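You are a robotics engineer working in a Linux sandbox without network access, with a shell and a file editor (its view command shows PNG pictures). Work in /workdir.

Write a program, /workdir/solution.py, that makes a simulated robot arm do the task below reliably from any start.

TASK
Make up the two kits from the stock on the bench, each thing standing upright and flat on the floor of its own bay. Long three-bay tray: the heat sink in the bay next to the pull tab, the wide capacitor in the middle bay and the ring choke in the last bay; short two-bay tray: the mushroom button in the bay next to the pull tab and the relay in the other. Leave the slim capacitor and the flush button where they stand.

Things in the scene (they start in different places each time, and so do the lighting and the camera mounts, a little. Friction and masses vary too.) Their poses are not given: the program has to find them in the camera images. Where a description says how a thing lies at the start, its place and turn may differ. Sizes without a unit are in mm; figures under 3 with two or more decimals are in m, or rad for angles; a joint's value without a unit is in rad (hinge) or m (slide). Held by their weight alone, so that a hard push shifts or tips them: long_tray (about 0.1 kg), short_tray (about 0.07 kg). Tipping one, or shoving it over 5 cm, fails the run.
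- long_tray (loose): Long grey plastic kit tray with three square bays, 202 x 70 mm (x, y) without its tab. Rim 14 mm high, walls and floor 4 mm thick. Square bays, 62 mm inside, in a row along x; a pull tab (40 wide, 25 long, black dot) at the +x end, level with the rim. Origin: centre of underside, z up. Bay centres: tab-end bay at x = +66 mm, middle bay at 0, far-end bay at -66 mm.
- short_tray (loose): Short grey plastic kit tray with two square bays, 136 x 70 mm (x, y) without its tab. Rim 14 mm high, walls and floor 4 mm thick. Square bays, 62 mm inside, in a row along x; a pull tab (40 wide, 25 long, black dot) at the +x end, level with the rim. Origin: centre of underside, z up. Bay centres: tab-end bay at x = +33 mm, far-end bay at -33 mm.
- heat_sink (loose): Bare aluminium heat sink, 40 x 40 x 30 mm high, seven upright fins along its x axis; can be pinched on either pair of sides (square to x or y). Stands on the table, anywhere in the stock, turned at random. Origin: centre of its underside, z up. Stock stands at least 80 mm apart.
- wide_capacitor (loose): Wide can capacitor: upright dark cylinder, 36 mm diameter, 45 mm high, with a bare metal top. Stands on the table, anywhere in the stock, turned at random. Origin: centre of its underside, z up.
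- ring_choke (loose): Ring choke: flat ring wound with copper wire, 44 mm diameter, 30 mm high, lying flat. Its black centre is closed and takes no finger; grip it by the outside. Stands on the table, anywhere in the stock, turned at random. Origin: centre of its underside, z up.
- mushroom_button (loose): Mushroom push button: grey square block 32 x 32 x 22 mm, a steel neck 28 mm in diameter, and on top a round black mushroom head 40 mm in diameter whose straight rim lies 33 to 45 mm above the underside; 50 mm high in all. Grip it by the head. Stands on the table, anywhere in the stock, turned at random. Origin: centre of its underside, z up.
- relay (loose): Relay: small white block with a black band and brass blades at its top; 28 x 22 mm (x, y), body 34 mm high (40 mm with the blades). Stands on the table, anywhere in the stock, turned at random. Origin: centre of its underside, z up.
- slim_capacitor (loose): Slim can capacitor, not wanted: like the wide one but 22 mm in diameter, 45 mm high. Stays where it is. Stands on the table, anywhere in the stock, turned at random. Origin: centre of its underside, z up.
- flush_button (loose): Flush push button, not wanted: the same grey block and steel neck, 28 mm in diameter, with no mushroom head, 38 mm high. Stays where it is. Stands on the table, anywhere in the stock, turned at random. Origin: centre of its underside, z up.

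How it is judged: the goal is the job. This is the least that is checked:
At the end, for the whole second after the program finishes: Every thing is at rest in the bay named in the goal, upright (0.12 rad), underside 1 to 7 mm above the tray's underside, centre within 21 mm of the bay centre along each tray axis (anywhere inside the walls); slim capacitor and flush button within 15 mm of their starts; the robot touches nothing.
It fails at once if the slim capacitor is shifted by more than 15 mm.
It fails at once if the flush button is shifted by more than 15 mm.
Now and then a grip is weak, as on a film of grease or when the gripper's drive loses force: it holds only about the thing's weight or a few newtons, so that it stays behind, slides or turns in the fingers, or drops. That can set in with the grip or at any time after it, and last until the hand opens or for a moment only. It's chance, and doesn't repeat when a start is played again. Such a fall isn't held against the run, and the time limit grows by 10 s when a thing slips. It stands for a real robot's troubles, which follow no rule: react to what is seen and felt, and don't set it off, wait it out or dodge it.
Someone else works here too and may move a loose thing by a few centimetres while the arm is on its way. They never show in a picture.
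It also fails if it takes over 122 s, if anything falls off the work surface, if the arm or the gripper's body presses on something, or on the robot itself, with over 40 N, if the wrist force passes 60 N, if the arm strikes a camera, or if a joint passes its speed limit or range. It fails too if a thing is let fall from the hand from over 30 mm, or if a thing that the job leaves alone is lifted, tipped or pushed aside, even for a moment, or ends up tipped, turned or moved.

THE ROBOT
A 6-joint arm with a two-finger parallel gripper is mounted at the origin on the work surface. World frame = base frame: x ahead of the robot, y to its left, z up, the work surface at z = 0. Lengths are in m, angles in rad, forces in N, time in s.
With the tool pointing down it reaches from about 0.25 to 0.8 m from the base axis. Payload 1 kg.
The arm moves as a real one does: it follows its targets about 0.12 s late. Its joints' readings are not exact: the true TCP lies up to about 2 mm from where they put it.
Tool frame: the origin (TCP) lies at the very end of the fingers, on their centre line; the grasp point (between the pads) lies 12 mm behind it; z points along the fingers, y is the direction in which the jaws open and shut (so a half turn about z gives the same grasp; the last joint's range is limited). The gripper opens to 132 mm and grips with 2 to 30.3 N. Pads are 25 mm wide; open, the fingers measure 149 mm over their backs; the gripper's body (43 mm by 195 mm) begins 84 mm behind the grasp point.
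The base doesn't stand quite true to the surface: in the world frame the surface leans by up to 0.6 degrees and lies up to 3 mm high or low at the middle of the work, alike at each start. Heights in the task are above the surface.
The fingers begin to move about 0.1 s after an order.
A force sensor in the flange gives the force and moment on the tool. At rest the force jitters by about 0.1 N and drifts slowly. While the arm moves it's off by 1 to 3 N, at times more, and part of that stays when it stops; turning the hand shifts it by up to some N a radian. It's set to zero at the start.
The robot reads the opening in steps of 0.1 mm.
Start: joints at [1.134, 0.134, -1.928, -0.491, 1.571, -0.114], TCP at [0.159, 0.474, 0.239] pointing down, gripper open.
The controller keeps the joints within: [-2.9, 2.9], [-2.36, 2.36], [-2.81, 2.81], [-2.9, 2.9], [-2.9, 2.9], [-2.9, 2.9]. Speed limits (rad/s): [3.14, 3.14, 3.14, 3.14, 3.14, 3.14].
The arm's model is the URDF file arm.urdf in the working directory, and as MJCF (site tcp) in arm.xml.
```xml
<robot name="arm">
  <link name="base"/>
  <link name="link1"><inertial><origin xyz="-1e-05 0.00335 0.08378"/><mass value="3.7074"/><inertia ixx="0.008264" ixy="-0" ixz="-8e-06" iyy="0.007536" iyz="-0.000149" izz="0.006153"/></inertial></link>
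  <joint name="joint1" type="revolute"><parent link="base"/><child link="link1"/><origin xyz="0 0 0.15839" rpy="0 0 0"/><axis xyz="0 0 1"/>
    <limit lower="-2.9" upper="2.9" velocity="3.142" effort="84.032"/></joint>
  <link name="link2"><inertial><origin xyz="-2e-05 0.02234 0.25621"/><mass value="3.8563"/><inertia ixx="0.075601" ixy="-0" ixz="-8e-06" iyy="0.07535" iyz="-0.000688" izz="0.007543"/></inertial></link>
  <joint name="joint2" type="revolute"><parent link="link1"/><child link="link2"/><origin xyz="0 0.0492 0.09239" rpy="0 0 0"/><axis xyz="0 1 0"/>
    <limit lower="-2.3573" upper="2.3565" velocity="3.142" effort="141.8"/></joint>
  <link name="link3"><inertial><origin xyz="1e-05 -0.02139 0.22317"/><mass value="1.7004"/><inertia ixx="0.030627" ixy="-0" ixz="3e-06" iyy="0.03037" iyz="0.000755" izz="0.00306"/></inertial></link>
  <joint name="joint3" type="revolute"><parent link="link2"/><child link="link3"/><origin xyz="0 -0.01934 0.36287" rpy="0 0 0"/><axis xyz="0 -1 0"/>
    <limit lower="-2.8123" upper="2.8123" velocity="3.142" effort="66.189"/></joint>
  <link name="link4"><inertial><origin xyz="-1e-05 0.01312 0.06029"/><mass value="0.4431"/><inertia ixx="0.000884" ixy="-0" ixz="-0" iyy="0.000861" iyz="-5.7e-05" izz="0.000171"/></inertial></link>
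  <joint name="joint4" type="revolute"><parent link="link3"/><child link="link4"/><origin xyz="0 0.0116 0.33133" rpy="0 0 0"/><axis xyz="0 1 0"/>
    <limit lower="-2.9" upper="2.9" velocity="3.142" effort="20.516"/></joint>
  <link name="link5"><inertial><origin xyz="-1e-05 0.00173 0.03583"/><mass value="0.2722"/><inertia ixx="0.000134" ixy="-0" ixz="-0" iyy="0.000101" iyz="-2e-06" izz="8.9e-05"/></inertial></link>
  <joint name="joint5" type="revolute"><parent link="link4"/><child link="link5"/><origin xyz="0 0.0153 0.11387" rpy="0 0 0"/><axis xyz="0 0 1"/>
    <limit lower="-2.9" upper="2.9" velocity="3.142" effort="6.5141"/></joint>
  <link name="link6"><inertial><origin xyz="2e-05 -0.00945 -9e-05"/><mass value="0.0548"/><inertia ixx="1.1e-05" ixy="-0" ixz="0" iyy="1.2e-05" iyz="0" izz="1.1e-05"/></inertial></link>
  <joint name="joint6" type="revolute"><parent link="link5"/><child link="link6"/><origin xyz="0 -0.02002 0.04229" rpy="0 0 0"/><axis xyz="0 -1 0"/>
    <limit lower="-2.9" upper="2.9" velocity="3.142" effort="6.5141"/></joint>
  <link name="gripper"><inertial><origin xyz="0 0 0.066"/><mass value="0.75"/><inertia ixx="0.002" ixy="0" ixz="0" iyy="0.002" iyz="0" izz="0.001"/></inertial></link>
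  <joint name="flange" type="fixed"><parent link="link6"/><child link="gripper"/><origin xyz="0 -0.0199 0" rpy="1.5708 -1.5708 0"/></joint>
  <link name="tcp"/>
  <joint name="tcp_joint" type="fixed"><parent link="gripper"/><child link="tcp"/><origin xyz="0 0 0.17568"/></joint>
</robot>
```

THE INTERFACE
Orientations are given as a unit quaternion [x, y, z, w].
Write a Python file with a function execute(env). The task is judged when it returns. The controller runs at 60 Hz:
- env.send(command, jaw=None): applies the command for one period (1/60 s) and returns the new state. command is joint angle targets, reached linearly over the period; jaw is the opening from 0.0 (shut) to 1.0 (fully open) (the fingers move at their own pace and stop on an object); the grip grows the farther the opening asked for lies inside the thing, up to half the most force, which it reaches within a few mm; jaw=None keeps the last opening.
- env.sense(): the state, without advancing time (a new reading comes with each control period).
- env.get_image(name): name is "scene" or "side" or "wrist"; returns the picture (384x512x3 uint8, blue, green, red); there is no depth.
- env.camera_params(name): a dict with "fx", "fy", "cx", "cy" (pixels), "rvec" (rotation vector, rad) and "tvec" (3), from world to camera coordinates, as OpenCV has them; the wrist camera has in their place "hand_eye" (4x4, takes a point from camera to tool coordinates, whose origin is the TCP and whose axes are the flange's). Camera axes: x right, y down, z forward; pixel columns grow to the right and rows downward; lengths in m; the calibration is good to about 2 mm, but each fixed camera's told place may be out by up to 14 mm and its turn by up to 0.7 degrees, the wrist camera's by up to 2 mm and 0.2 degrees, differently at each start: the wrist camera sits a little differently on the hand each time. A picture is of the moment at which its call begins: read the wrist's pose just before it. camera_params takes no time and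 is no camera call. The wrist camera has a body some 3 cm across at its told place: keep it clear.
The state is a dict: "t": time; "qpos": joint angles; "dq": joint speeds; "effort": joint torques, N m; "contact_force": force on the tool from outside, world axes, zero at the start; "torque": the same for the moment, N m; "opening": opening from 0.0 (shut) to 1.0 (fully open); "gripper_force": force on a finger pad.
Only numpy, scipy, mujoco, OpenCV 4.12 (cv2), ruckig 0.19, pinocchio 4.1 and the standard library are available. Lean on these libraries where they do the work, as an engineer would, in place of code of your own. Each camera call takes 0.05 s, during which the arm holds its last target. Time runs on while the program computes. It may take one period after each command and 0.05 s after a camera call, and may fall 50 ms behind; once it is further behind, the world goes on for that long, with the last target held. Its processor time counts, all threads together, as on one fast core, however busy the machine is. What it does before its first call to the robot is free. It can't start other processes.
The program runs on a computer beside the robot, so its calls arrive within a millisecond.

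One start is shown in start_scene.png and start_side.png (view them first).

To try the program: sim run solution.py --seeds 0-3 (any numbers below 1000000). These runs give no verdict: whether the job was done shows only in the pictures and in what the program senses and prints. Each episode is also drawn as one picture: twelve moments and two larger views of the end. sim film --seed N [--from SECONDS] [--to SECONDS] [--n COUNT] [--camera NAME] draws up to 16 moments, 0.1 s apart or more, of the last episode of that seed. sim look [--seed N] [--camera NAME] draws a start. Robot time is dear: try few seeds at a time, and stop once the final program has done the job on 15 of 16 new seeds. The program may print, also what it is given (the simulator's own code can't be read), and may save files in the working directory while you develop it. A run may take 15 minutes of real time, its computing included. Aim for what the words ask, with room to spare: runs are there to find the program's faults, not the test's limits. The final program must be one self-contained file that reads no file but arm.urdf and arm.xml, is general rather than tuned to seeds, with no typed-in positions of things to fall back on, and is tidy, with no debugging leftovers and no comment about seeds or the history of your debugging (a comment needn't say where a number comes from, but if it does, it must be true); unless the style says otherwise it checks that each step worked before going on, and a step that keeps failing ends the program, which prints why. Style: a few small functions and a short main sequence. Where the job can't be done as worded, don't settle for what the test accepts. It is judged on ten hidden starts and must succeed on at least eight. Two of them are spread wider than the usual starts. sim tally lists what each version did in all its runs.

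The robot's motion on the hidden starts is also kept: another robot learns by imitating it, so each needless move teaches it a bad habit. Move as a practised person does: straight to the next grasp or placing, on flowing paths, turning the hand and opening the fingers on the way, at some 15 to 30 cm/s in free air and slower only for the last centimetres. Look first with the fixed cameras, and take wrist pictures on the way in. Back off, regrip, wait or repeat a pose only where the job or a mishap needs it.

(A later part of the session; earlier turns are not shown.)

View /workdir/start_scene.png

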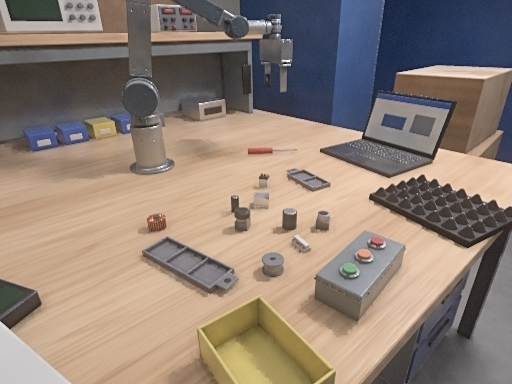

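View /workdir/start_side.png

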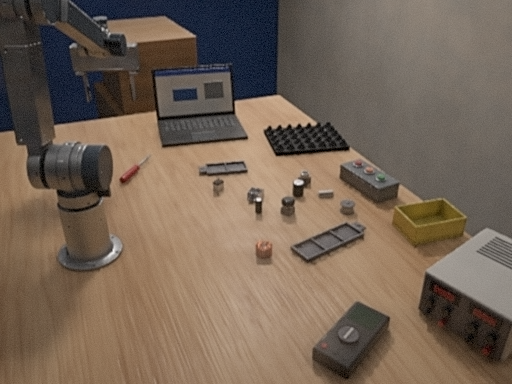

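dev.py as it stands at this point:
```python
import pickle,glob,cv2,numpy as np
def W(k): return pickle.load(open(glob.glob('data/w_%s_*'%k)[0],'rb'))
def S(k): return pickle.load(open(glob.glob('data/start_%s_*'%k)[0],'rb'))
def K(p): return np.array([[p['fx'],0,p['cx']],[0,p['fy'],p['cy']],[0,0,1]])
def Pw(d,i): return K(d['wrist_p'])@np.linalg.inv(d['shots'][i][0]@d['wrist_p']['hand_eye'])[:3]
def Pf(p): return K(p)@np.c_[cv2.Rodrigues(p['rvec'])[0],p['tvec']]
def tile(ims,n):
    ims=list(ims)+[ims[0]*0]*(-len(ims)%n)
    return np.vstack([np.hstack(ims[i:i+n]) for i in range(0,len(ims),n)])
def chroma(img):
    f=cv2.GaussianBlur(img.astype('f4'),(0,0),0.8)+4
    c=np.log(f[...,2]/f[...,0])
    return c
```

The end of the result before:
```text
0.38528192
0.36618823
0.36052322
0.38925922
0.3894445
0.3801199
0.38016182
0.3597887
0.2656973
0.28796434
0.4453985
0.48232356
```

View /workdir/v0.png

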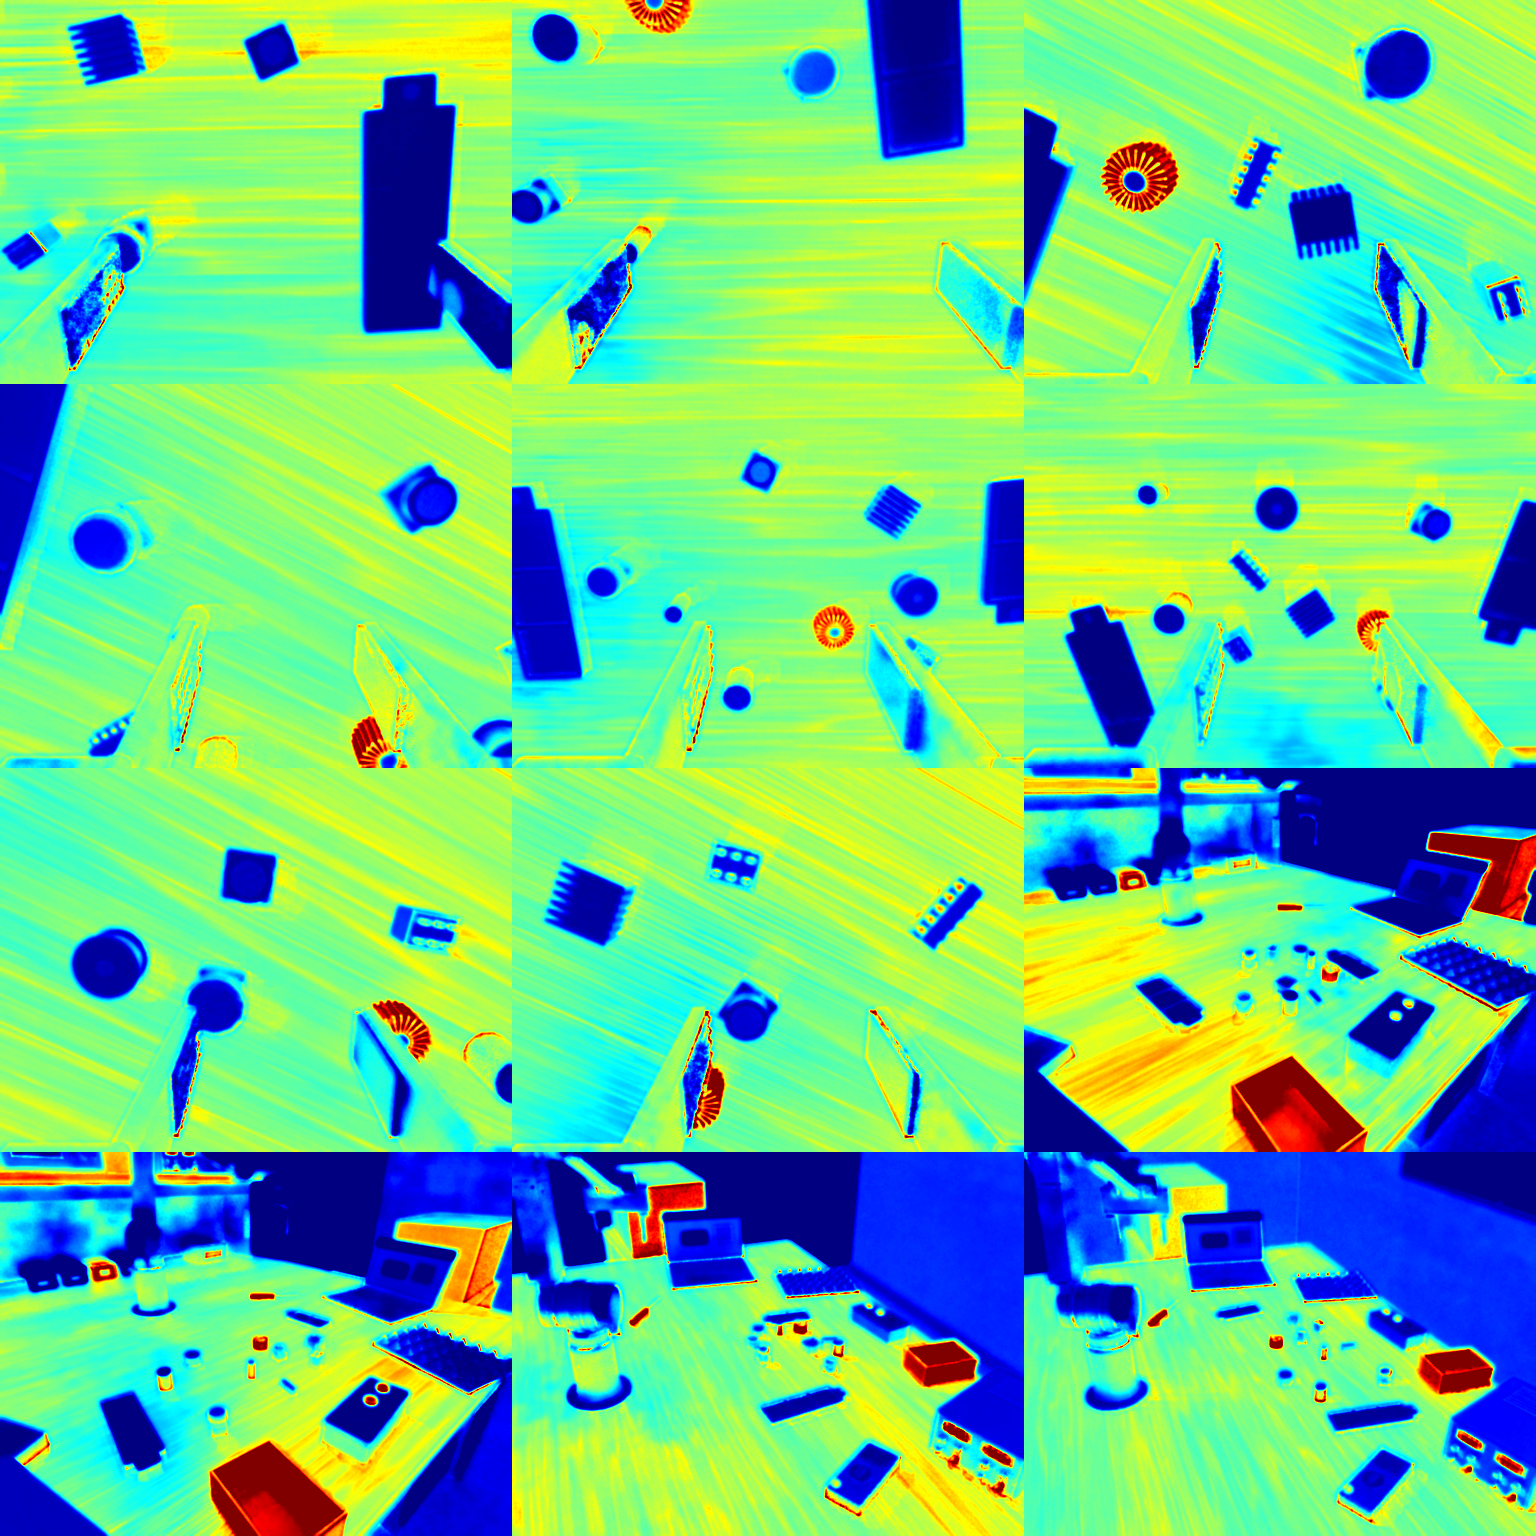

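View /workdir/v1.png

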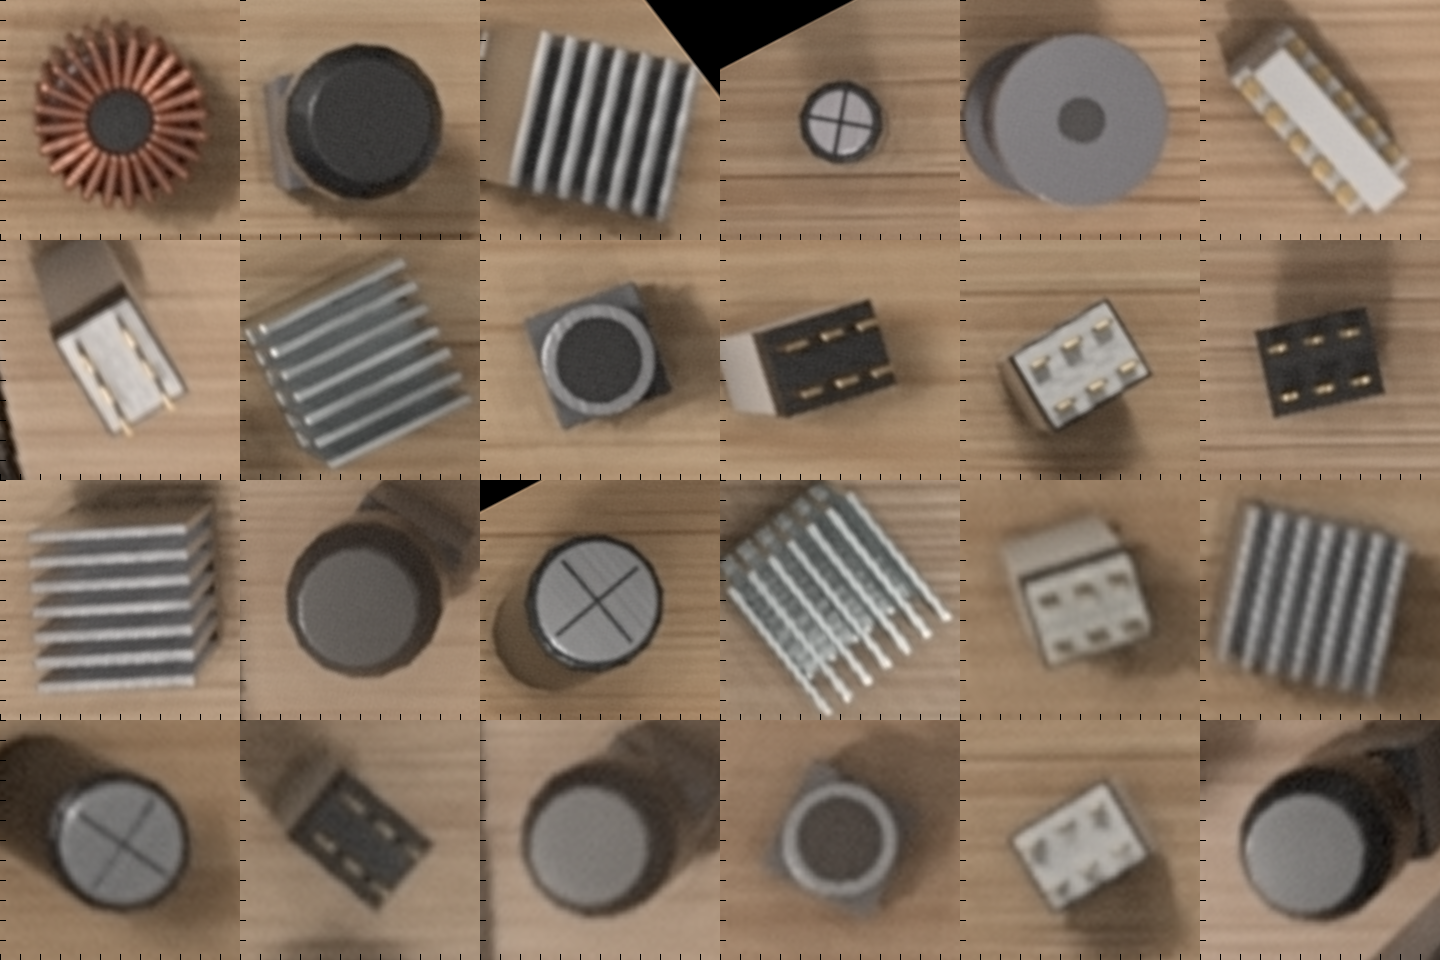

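```bash
cd /workdir; cat > vis.py <<'E'
from collections import namedtuple
import cv2, numpy as np
from numpy.lib.stride_tricks import sliding_window_view
from scipy import ndimage
cv2.setNumThreads(1)
CELL=0.0015
REACH=7
def surface(xy): return 0.0
def turn(a):
    return np.array([[np.cos(a),-np.sin(a)],[np.sin(a),np.cos(a)]])
FACES={ # height of the face, its radius, symmetry, steps
 'heat_sink':(.030,.026,np.pi,36),'wide_capacitor':(.045,.020,np.pi/2,9),'ring_choke':(.028,.024,1,1),
 'mushroom_button':(.046,.023,1,1),'relay':(.034,.019,np.pi,30),'slim_capacitor':(.045,.014,np.pi/2,6),
 'flush_button':(.038,.017,1,1),'spool':(.030,.025,1,1),'terminal_strip':(.015,.026,np.pi,18)}
def face_layers(name,u,v):
    r=np.hypot(u,v)
    box=lambda a,b:(abs(u)<a)&(abs(v)<b)
    cross=np.minimum(abs(u),abs(v))<0.6
    blades=(abs(abs(v)-6)<1.2)&(abs((u+4.5)%9-4.5)<2.2)&(abs(u)<12)
    fins=abs((v+3.15)%6.3-3.15)<1.3
    return {
     'heat_sink':[[(box(20,20),.55,0),(box(20,20.2)&fins,1.15,0)]],
     'wide_capacitor':[[(r<17.5,.35,.4),(r<15.5,1.1,0),(cross&(r<14),.3,0)]],
     'slim_capacitor':[[(r<10.7,.35,.4),(r<9,1.1,0),(cross&(r<9),.3,0)]],
     'ring_choke':[[(r<21.5,.65,2),(r<8,.4,.3)]],
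     'mushroom_button':[[(r<19.7,.35,.7),(r<17,s,.2)] for s in(.35,.7)],
     'relay':[[(box(14.3,11.3),.5,.6),(box(13.5,10.5),1.25,.2),(blades,.85,1)],[(box(14.3,11.3),.35,.4),(blades,.75,1.2)]],
     'flush_button':[[(r<18,.65,.2),(r<14,1,0),(r<11,.4,.2)]],
     'spool':[[(r<21.7,.8,0),(r<6,.5,.1)]],
     'terminal_strip':[[(box(25,9),.9,.9),(box(25,4.5),1.25,.2)]]}[name]
def band(p):
    out=cv2.GaussianBlur(p,(0,0),0.5)
    out[...,0]-=cv2.GaussianBlur(out[...,0],(0,0),2.0)
    out[...,0]*=3
    return out
def make_templates(name):
    _,radius,sym,steps=FACES[name]
    n=int(radius/CELL);g=np.arange(-(n+6)*3-1,(n+6)*3+2)*CELL*1000/3
    x,y=np.meshgrid(g,g)
    k=np.arange(-n,n+1);win=np.hypot(*np.meshgrid(k,k))<=radius/CELL
    rows,yaws=[],[]
    for yaw in np.arange(steps)*sym/steps:
        for layers in face_layers(name,x*np.cos(yaw)+y*np.sin(yaw),y*np.cos(yaw)-x*np.sin(yaw)):
            p=np.zeros(x.shape+(2,),'f4');p[...,1]=1
            for m,s,c in layers:p[m]=np.log(s),c
            p=band(cv2.resize(p,None,fx=1/3,fy=1/3,interpolation=cv2.INTER_AREA))[6:-6,6:-6]
            p[...,1]-=1
            p*=win[...,None]
            rows.append(p.ravel()/np.linalg.norm(p));yaws.append(yaw)
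    return np.array(rows,'f4'),yaws,win.astype('f4')
TEMPLATES={n:make_templates(n) for n in FACES}
class View:
    def __init__(s,img,P,hidden=None):
        s.P=P
        l=cv2.log(img.astype('f4')+4)
        c=l[...,2]-l[...,0]
        small=c[::8,::8];ref=np.median(small[small>0.15])
        wood=(abs(small/ref-1)<.45).astype('f4')
        ref=(cv2.GaussianBlur(small*wood,(0,0),4)+.02*ref)/(cv2.GaussianBlur(wood,(0,0),4)+.02)
        c=np.clip(c/cv2.resize(ref,c.shape[::-1]),0,2.2)
        s.maps=cv2.merge([l[...,1].copy(),c,np.ones_like(c) if hidden is None else 1-hidden.astype('f4')])
    def plan(s,xy,h,n,cell):
        H=s.P@np.array([[cell,0,xy[0]-n*cell],[0,cell,xy[1]-n*cell],[0,0,h+surface(xy)],[0,0,1]])
        return cv2.warpPerspective(s.maps,H,(2*n+1,)*2,flags=cv2.INTER_LINEAR|cv2.WARP_INVERSE_MAP)
    def slide(s,xy,h0,h1):
        eye=-np.linalg.solve(s.P[:,:3],s.P[:,3])
        return eye[:2]+(xy-eye[:2])*(eye[2]-h1-surface(xy))/(eye[2]-h0-surface(xy))
def spots(view,centre=np.array([.5,0])):
    n,cell=140,.003
    p=view.plan(centre,.038,n,cell)
    odd=cv2.GaussianBlur(np.clip(abs(p[...,1]-1)*1.5-.25,0,1)*p[...,2],(0,0),2.7)
    i,j=np.nonzero((odd==cv2.dilate(odd,np.ones((13,13))))&(odd>.17))
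    return centre+(np.c_[j,i]-n)*cell
def match(view,name,xy):
    rows,yaws,win=TEMPLATES[name];h=FACES[name][0];n=len(win)//2
    xy=view.slide(xy,.038,h)
    p=view.plan(xy,h,n+REACH+3,CELL)
    seen=p[3:-3,3:-3,2]
    p=band(p[...,:2].copy())[3:-3,3:-3];p[...,1]-=1
    p=p*seen[...,None]
    cols=sliding_window_view(p,win.shape+(2,)).reshape(-1,rows.shape[1])
    en=cv2.matchTemplate((p*p).sum(2),win,cv2.TM_CCORR).ravel()
    sc=cols@rows.T/np.sqrt(en+1)[:,None]
    at,k=np.unravel_index(sc.argmax(),sc.shape);i,j=divmod(at,2*REACH+1)
    vis=(seen[i:i+2*n+1,j:j+2*n+1]*win).sum()/win.sum()
    return sc[at,k],xy+(np.array([j,i])-REACH)*CELL,yaws[k],vis
def hide(Pt,w):
    m=np.zeros((384,512),'u1')
    for sg in(-1,1):
        for b in([[-.016,.016],[w/2-.003,w/2+.012],[.003,-.1]],[[-.025,.025],[w/2,.1],[-.07,-.1]]):
            pts=np.array([[x,sg*y,z,1] for x in b[0] for y in b[1] for z in b[2]])@Pt.T
            cv2.fillConvexPoly(m,cv2.convexHull((pts[:,:2]/pts[:,2:]).astype('i4')),1)
    return m
E
cat > ev.py <<'E'
import os;os.environ['OPENBLAS_NUM_THREADS']='1'
from dev import *
from vis import *
import time
names=list(FACES);out=[];allr={}
for k in range(12):
    d=W(k);res=[]
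    for i,(T,s,img) in enumerate(d['shots']):
        t=time.process_time()
        P=Pw(d,i);hd=hide(P@T,s['opening']*.132);v=View(img,P,hd);im=img.copy();im[hd>0]//=2
        sp=spots(v);t1=time.process_time()-t
        for xy in sp:
            m=[match(v,n,xy) for n in names];sc=np.array([a[0] for a in m]);b=sc.argmax()
            res.append((i,b,sc,m[b]))
            u=P@np.r_[m[b][1],FACES[names[b]][0],1];u=(u[:2]/u[2]).astype(int)
            cv2.putText(im,'%s %d/%d'%(names[b][:4],sc[b]*100,np.sort(sc)[-2]*100),(u[0]-30,u[1]-15),0,.45,(0,255,0) if m[b][3]>.9 else(0,0,255),1);cv2.circle(im,tuple(u),2,(0,255,255),-1)
        if k==2:print(len(sp),t1,time.process_time()-t)
        if i in(1,5):out.append(im)
    allr[k]=res
cv2.imwrite('v0.png',tile(out[4:16],4));cv2.imwrite('v1.png',tile(out[12:24],4))
pickle.dump(allr,open('res.pkl','wb'))
# consensus
st={n:[] for n in names};bad=[]
for k,res in allr.items():
    gt={}
    for b,n in enumerate(names):
        c=[r for r in res if r[1]==b and r[3][3]>.9]
        if c: gt[b]=max(c,key=lambda r:r[2][b])[3][1]
    for r in res:
        if r[3][3]<.9:continue
        g=[b for b in gt if np.linalg.norm(gt[b]-r[3][1])<.02]
        if r[1] in g: st[names[r[1]]].append((r[2][r[1]],r[2][r[1]]-np.sort(r[2])[-2],np.linalg.norm(gt[r[1]]-r[3][1])*1000))
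        else: bad.append((round(float(r[2].max()),2),k,r[0],names[r[1]],[names[b] for b in g]))
for n in names:
    a=np.array(st[n]);print(n,len(a),'score',np.percentile(a[:,0],[0,10,50]).round(2),'margin',np.percentile(a[:,1],[0,10,50]).round(2),'err',np.percentile(a[:,2],[50,90,100]).round(1))
print([b for b in sorted(bad)[::-1] if b[-1]]);print(sorted(bad)[::-1][:15])
E
python3 ev.py
```

View /workdir/v1.png

```text
6 0.005805303000000039 0.039820996
10 0.004785011999999922 0.05954847299999999
5 0.005468321999999803 0.03430715299999987
6 0.00523238199999998 0.03987424500000003
8 0.0047771219999999115 0.05074741999999999
6 0.004546541999999931 0.039110994999999926
heat_sink 41 score [0.69 0.87 0.91] margin [0.01 0.07 0.16] err [ 3.   7.3 19. ]
wide_capacitor 14 score [0.84 0.85 0.88] margin [0.   0.01 0.02] err [0.7 3.6 4. ]
ring_choke 26 score [0.32 0.51 0.6 ] margin [0.3  0.42 0.61] err [ 1.4 10.9 18.4]
mushroom_button 22 score [0.86 0.87 0.88] margin [0.   0.01 0.02] err [0.2 2.9 4.3]
relay 38 score [0.13 0.53 0.77] margin [0.01 0.04 0.15] err [ 1.4  4.4 17.5]
slim_capacitor 34 score [0.49 0.76 0.82] margin [0.11 0.22 0.29] err [1.4 3.6 4.1]
flush_button 40 score [0.52 0.7  0.9 ] margin [0.02 0.04 0.15] err [ 1.5 14.3 17. ]
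spool 37 score [0.75 0.91 0.93] margin [0.   0.07 0.1 ] err [ 1.8  4.8 18.8]
terminal_strip 20 score [0.73 0.75 0.8 ] margin [0.05 0.06 0.16] err [1.5 3.9 4.2]
[(0.87, 10, 4, 'flush_button', ['mushroom_button']), (0.87, 6, 2, 'flush_button', ['mushroom_button']), (0.87, 6, 1, 'flush_button', ['mushroom_button']), (0.86, 10, 3, 'flush_button', ['mushroom_button']), (0.86, 9, 5, 'flush_button', ['mushroom_button']), (0.86, 9, 1, 'flush_button', ['mushroom_button']), (0.86, 6, 3, 'flush_button', ['mushroom_button']), (0.86, 6, 0, 'flush_button', ['mushroom_button']), (0.86, 5, 1, 'flush_button', ['mushroom_button']), (0.86, 2, 4, 'flush_button', ['mushroom_button']), (0.85, 10, 5, 'flush_button', ['mushroom_button']), (0.85, 10, 2, 'flush_button', ['mushroom_button']), (0.85, 10, 1, 'flush_button', ['mushroom_button']), (0.85, 2, 1, 'flush_button', ['wide_capacitor']), (0.85, 1, 5, 'flush_button', ['wide_capacitor']), (0.85, 0, 4, 'flush_button', ['mushroom_button']), (0.84, 11, 4, 'spool', ['wide_capacitor']), (0.84, 8, 1, 'flush_button', ['wide_capacitor']), (0.84, 7, 1, 'flush_button', ['wide_capacitor']), (0.84, 1, 0, 'flush_button', ['spool']), (0.84, 0, 0, 'flush_button', ['mushroom_button']), (0.83, 7, 2, 'flush_button', ['mushroom_button']), (0.74, 1, 2, 'flush_button', ['mushroom_button']), (0.7, 11, 5, 'flush_button', ['wide_capacitor']), (0.63, 10, 0, 'relay', ['wide_capacitor']), (0.6, 10, 0, 'flush_button', ['relay']), (0.6, 1, 6, 'flush_button', ['wide_capacitor']), (0.57, 0, 5, 'flush_button', ['relay']), (0.54, 7, 3, 'slim_capacitor', ['wide_capacitor']), (0.52, 2, 3, 'flush_button', ['wide_capacitor']), (0.51, 11, 5, 'slim_capacitor', ['terminal_strip'])]
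[(0.92, 9, 3, 'heat_sink', []), (0.89, 2, 1, 'spool', []), (0.88, 10, 1, 'spool', []), (0.88, 3, 0, 'spool', []), (0.87, 11, 2, 'spool', []), (0.87, 10, 4, 'flush_button', ['mushroom_button']), (0.87, 9, 2, 'spool', []), (0.87, 9, 2, 'spool', []), (0.87, 9, 0, 'spool', []), (0.87, 9, 0, 'spool', []), (0.87, 9, 0, 'spool', []), (0.87, 8, 2, 'spool', []), (0.87, 8, 1, 'spool', []), (0.87, 8, 1, 'spool', []), (0.87, 7, 2, 'spool', [])]
```

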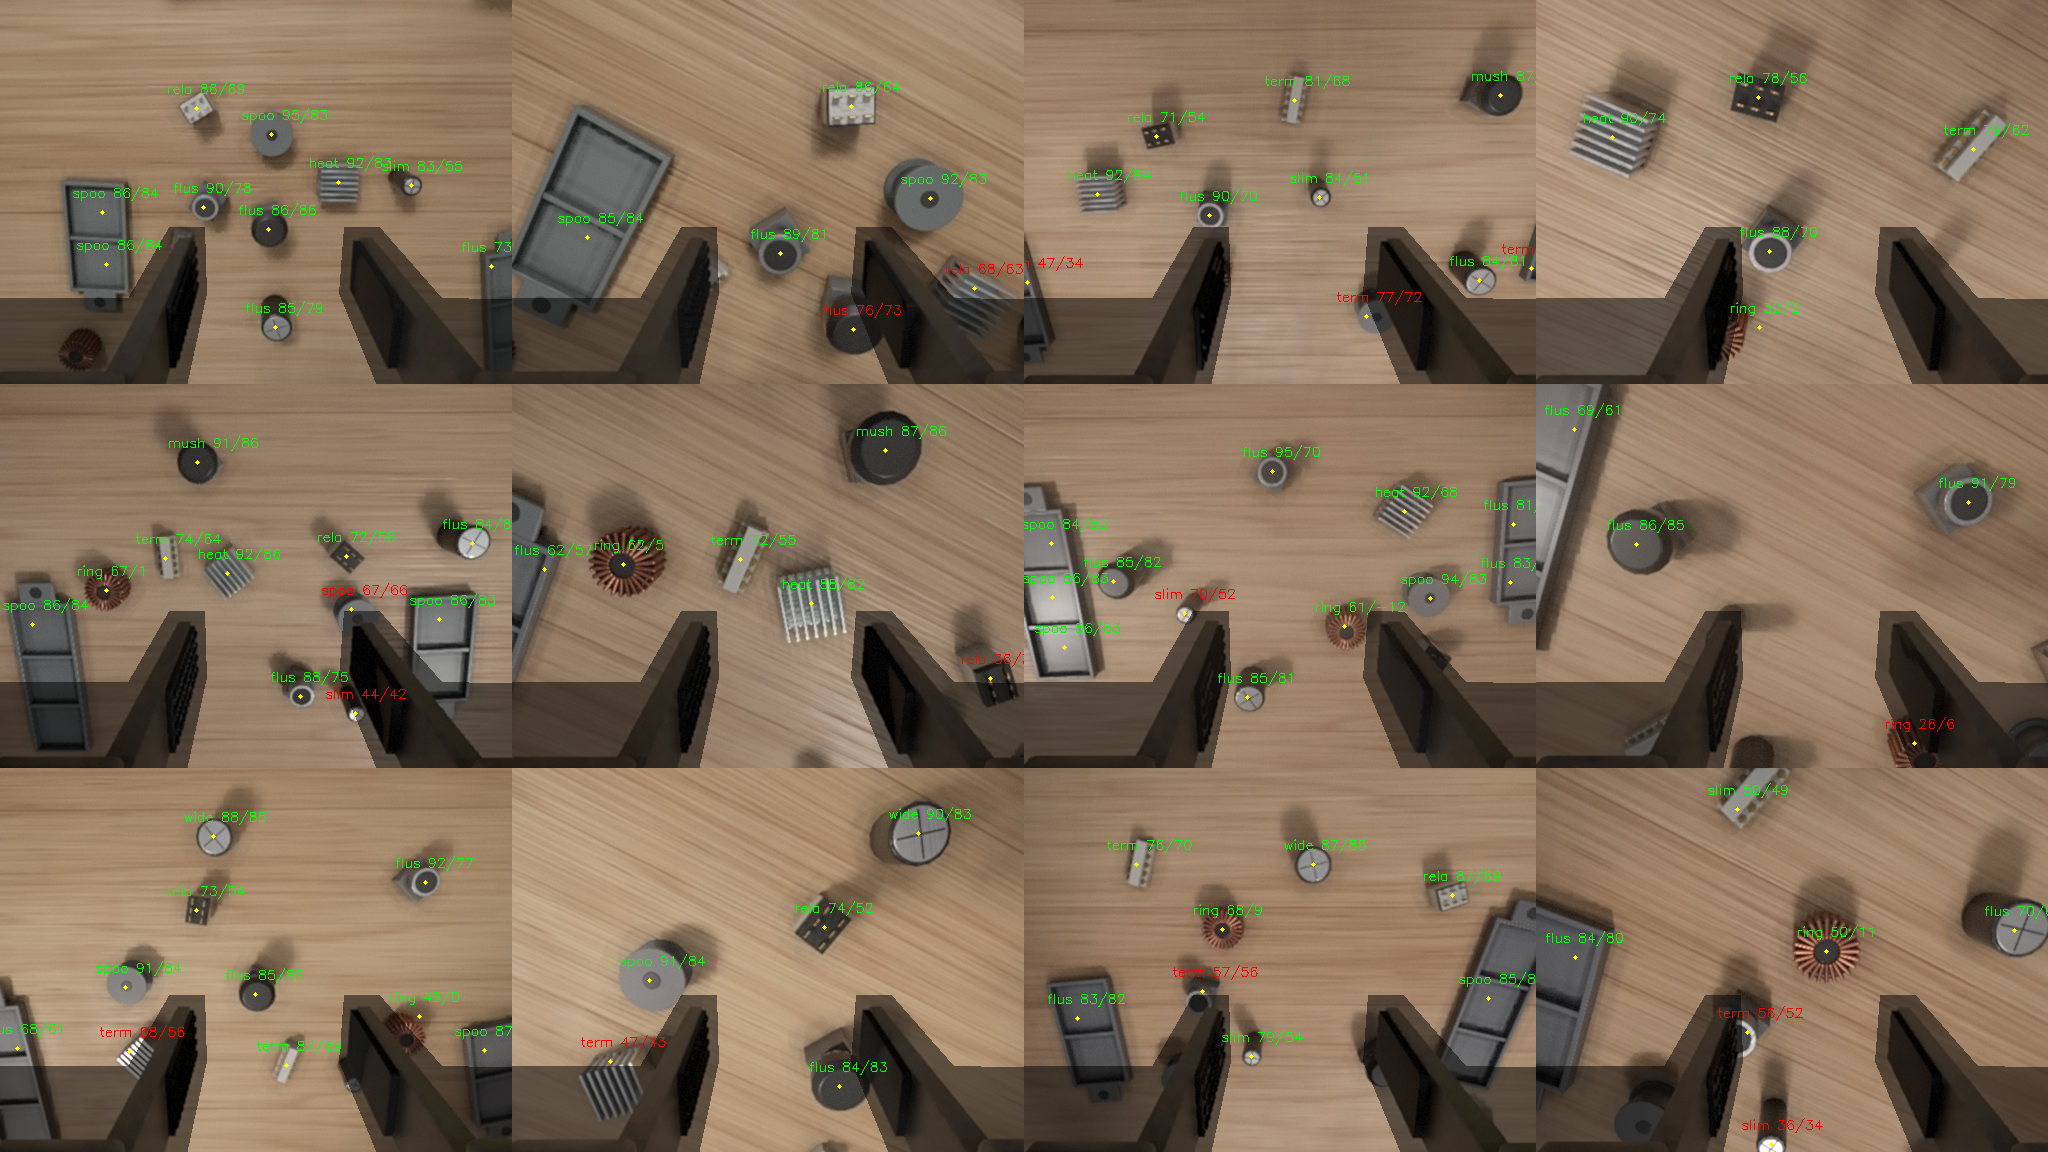

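```bash
cd /workdir; python3 - <<'E'
s=open('vis.py').read()
a=s.index('def band');b=s.index('class View')
s=s[:a]+'''import os
S0,S1,WC=map(float,os.environ.get('PAR','0.5,2,0.25').split(','))
def band(p):
    return cv2.GaussianBlur(p,(0,0),S0)-cv2.GaussianBlur(p,(0,0),S1)
def make_templates(name):
    _,radius,sym,steps=FACES[name]
    n=int(radius/CELL);g=np.arange(-(n+6)*3-1,(n+6)*3+2)*CELL*1000/3
    x,y=np.meshgrid(g,g)
    k=np.arange(-n,n+1);win=np.hypot(*np.meshgrid(k,k))<=radius/CELL
    rows,yaws=[],[]
    for yaw in np.arange(steps)*sym/steps:
        for layers in face_layers(name,x*np.cos(yaw)+y*np.sin(yaw),y*np.cos(yaw)-x*np.sin(yaw)):
            p=np.zeros(x.shape+(2,),'f4');p[...,1]=1
            for m,s,c in layers:p[m]=np.log(s),c
            p=band(cv2.resize(p,None,fx=1/3,fy=1/3,interpolation=cv2.INTER_AREA))[6:-6,6:-6]
            p=(p*win[...,None]).reshape(-1,2)
            rows.append(p/np.linalg.norm(p,axis=0));yaws.append(yaw)
    return np.ascontiguousarray(np.array(rows,'f4').T),yaws,win.astype('f4')
TEMPLATES={n:make_templates(n) for n in FACES}
'''+s[b:]
a=s.index('    p=band(p[...,:2]');b=s.index('    at,k=')
s=s[:a]+'''    p=band(p[...,:2].copy())[3:-3,3:-3]*seen[...,None]
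    sc=0
    for c,w in((0,1-WC),(1,WC)):
        q=np.ascontiguousarray(p[...,c])
        en=cv2.matchTemplate(q*q+.0004,win,cv2.TM_CCORR).reshape(-1,1)
        sc=sc+w*(sliding_window_view(q,win.shape).reshape(len(en),-1)@rows[c])/np.sqrt(en)
'''+s[b:]
s=s.replace("[[(r<21.5,.65,2),(r<8,.4,.3)]]","[[(r<20.5,.35,1.5),((r<22)&(r*np.abs(np.sin(12*np.arctan2(v,u)))<14),.85,2),(r<8,.4,.3)]]").replace("(.028,.024,1,1)","(.028,.024,np.pi/12,4)")
s=s.replace("[[-.025,.025],[w/2,.1],[-.07,-.1]]","[[-.02,.02],[w/2,.1],[-.085,-.1]]")
s=s.replace("    seen=p[3:-3,3:-3,2]","    seen=cv2.erode(p[...,2],np.ones((3,3)))[3:-3,3:-3]").replace("flags=cv2.INTER_LINEAR|cv2.WARP_INVERSE_MAP)","flags=cv2.INTER_LINEAR|cv2.WARP_INVERSE_MAP,borderMode=cv2.BORDER_REPLICATE)")
s=s.replace("    def plan(","        s.maps[[0,-1],:,2]=s.maps[:,[0,-1],2]=0\n    def plan(")
open('vis.py','w').write(s)
E
for p in 0.5,2,0.25 0.5,1.3,0.25 0.5,3,0.25; do PAR=$p python3 ev.py | tail -n +6; done;  python3 ev.py >/dev/null
```

View /workdir/v1.png

```text
6 0.004911882000000034 0.05175707000000007
heat_sink 39 score [0.66 0.7  0.77] margin [0.31 0.37 0.43] err [ 2.4  6.2 18.9]
wide_capacitor 24 score [0.47 0.61 0.75] margin [0.08 0.11 0.2 ] err [0.8 3.8 5.3]
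ring_choke 17 score [0.19 0.33 0.4 ] margin [0.01 0.12 0.22] err [0.7 3.7 9.8]
mushroom_button 37 score [0.55 0.6  0.68] margin [0.01 0.07 0.14] err [1.5 4.  7.4]
relay 37 score [0.35 0.39 0.55] margin [0.03 0.09 0.26] err [1.2 3.5 5.3]
slim_capacitor 35 score [0.57 0.63 0.72] margin [0.33 0.38 0.47] err [1.3 3.  4.1]
flush_button 31 score [0.51 0.58 0.69] margin [0.08 0.3  0.37] err [1.5 3.  4.7]
spool 24 score [0.35 0.39 0.43] margin [0.   0.06 0.1 ] err [1.9 3.4 6.8]
terminal_strip 23 score [0.3  0.35 0.47] margin [0.   0.02 0.13] err [ 0.   6.5 17.2]
[(0.62, 10, 4, 'flush_button', ['mushroom_button']), (0.59, 3, 3, 'flush_button', ['mushroom_button']), (0.53, 0, 4, 'flush_button', ['mushroom_button']), (0.43, 3, 5, 'relay', ['terminal_strip']), (0.43, 1, 3, 'terminal_strip', ['relay']), (0.38, 0, 2, 'flush_button', ['spool']), (0.37, 6, 4, 'flush_button', ['spool']), (0.36, 9, 2, 'mushroom_button', ['spool']), (0.36, 3, 2, 'terminal_strip', ['relay']), (0.34, 0, 0, 'flush_button', ['spool']), (0.32, 3, 5, 'flush_button', ['spool']), (0.31, 0, 3, 'flush_button', ['spool']), (0.26, 8, 1, 'heat_sink', ['terminal_strip']), (0.2, 11, 0, 'relay', ['ring_choke']), (0.19, 11, 4, 'relay', ['ring_choke']), (0.18, 0, 3, 'relay', ['ring_choke'])]
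[(0.77, 9, 1, 'heat_sink', []), (0.62, 10, 4, 'flush_button', ['mushroom_button']), (0.59, 3, 3, 'flush_button', ['mushroom_button']), (0.54, 4, 2, 'flush_button', []), (0.53, 0, 4, 'flush_button', ['mushroom_button']), (0.46, 5, 2, 'terminal_strip', []), (0.46, 4, 1, 'terminal_strip', []), (0.46, 1, 3, 'mushroom_button', []), (0.45, 10, 1, 'terminal_strip', []), (0.44, 8, 0, 'terminal_strip', []), (0.43, 8, 5, 'terminal_strip', []), (0.43, 4, 2, 'terminal_strip', []), (0.43, 3, 5, 'relay', ['terminal_strip']), (0.43, 1, 3, 'terminal_strip', ['relay']), (0.42, 8, 1, 'terminal_strip', [])]
6 0.00439653200000012 0.04989451900000019
heat_sink 40 score [0.23 0.67 0.74] margin [0.01 0.29 0.36] err [ 2.1  6.  18.9]
wide_capacitor 24 score [0.4  0.53 0.67] margin [0.1  0.14 0.26] err [1.7 3.8 4. ]
ring_choke 16 score [0.21 0.27 0.34] margin [0.01 0.08 0.17] err [0.4 3.  4.7]
mushroom_button 35 score [0.44 0.51 0.59] margin [0.02 0.07 0.14] err [1.5 4.1 7.4]
relay 39 score [0.3  0.35 0.52] margin [0.03 0.08 0.24] err [ 1.6  3.9 11.6]
slim_capacitor 35 score [0.51 0.55 0.64] margin [0.29 0.33 0.43] err [1.3 3.6 4.5]
flush_button 32 score [0.43 0.51 0.62] margin [0.03 0.25 0.38] err [1.5 3.3 4.7]
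spool 23 score [0.31 0.31 0.35] margin [0.02 0.04 0.1 ] err [1.8 4.  6.8]
terminal_strip 19 score [0.28 0.31 0.37] margin [0.   0.01 0.08] err [ 0.   6.2 15.9]
[(0.54, 10, 4, 'flush_button', ['mushroom_button']), (0.52, 3, 3, 'flush_button', ['mushroom_button']), (0.48, 0, 4, 'flush_button', ['mushroom_button']), (0.47, 3, 5, 'relay', ['terminal_strip']), (0.39, 11, 1, 'relay', ['terminal_strip']), (0.36, 7, 1, 'relay', ['terminal_strip']), (0.35, 1, 3, 'terminal_strip', ['relay']), (0.32, 6, 4, 'flush_button', ['spool']), (0.31, 0, 2, 'mushroom_button', ['spool']), (0.3, 3, 2, 'terminal_strip', ['relay']), (0.29, 9, 2, 'mushroom_button', ['spool']), (0.27, 2, 5, 'relay', ['terminal_strip']), (0.27, 0, 0, 'flush_button', ['spool']), (0.26, 6, 5, 'relay', ['terminal_strip']), (0.25, 6, 1, 'heat_sink', ['terminal_strip']), (0.24, 6, 1, 'heat_sink', ['terminal_strip']), (0.24, 3, 5, 'flush_button', ['spool']), (0.23, 8, 1, 'heat_sink', ['terminal_strip']), (0.17, 0, 3, 'relay', ['ring_choke'])]
[(0.75, 9, 1, 'heat_sink', []), (0.54, 10, 4, 'flush_button', ['mushroom_button']), (0.52, 3, 3, 'flush_button', ['mushroom_button']), (0.5, 4, 2, 'flush_button', []), (0.48, 0, 4, 'flush_button', ['mushroom_button']), (0.47, 3, 5, 'relay', ['terminal_strip']), (0.41, 1, 3, 'mushroom_button', []), (0.4, 4, 4, 'flush_button', []), (0.39, 11, 1, 'relay', ['terminal_strip']), (0.39, 4, 3, 'flush_button', []), (0.38, 4, 0, 'terminal_strip', []), (0.37, 10, 1, 'terminal_strip', []), (0.37, 8, 5, 'relay', []), (0.36, 7, 1, 'relay', ['terminal_strip']), (0.36, 6, 2, 'terminal_strip', [])]
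6 0.005004561999999879 0.05223054999999999
heat_sink 39 score [0.22 0.68 0.74] margin [0.01 0.36 0.41] err [ 1.9  5.7 14.1]
wide_capacitor 24 score [0.54 0.65 0.79] margin [0.07 0.12 0.25] err [0.8 3.6 4. ]
ring_choke 17 score [0.24 0.38 0.5 ] margin [0.02 0.16 0.25] err [0.  3.  3.9]
mushroom_button 39 score [0.62 0.65 0.73] margin [0.   0.07 0.15] err [1.7 4.1 7.4]
relay 38 score [0.36 0.44 0.59] margin [0.01 0.11 0.26] err [1.4 3.5 5.3]
slim_capacitor 35 score [0.54 0.63 0.71] margin [0.28 0.36 0.44] err [1.3 3.  3.9]
flush_button 33 score [0.46 0.59 0.72] margin [0.07 0.3  0.38] err [1.5 3.  4.7]
spool 27 score [0.38 0.41 0.49] margin [0.02 0.03 0.12] err [1.6 3.1 3.5]
terminal_strip 26 score [0.31 0.38 0.59] margin [0.01 0.06 0.19] err [ 1.5  4.7 16.6]
[(0.5, 1, 3, 'terminal_strip', ['relay']), (0.4, 10, 5, 'mushroom_button', ['spool']), (0.39, 6, 4, 'flush_button', ['spool']), (0.39, 0, 2, 'flush_button', ['spool']), (0.38, 3, 2, 'terminal_strip', ['relay']), (0.36, 3, 5, 'flush_button', ['spool']), (0.26, 9, 1, 'mushroom_button', ['ring_choke']), (0.25, 10, 2, 'mushroom_button', ['ring_choke']), (0.25, 0, 3, 'mushroom_button', ['ring_choke']), (0.24, 11, 0, 'relay', ['ring_choke']), (0.23, 11, 4, 'relay', ['ring_choke'])]
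[(0.77, 9, 1, 'heat_sink', []), (0.76, 9, 2, 'heat_sink', []), (0.6, 4, 1, 'terminal_strip', []), (0.5, 1, 3, 'terminal_strip', ['relay']), (0.49, 1, 3, 'mushroom_button', []), (0.46, 8, 5, 'terminal_strip', []), (0.45, 10, 1, 'terminal_strip', []), (0.45, 7, 1, 'terminal_strip', []), (0.45, 4, 2, 'terminal_strip', []), (0.44, 5, 2, 'terminal_strip', []), (0.43, 10, 1, 'mushroom_button', []), (0.43, 8, 1, 'terminal_strip', []), (0.43, 1, 4, 'terminal_strip', []), (0.43, 1, 1, 'terminal_strip', []), (0.42, 11, 3, 'terminal_strip', [])]
```

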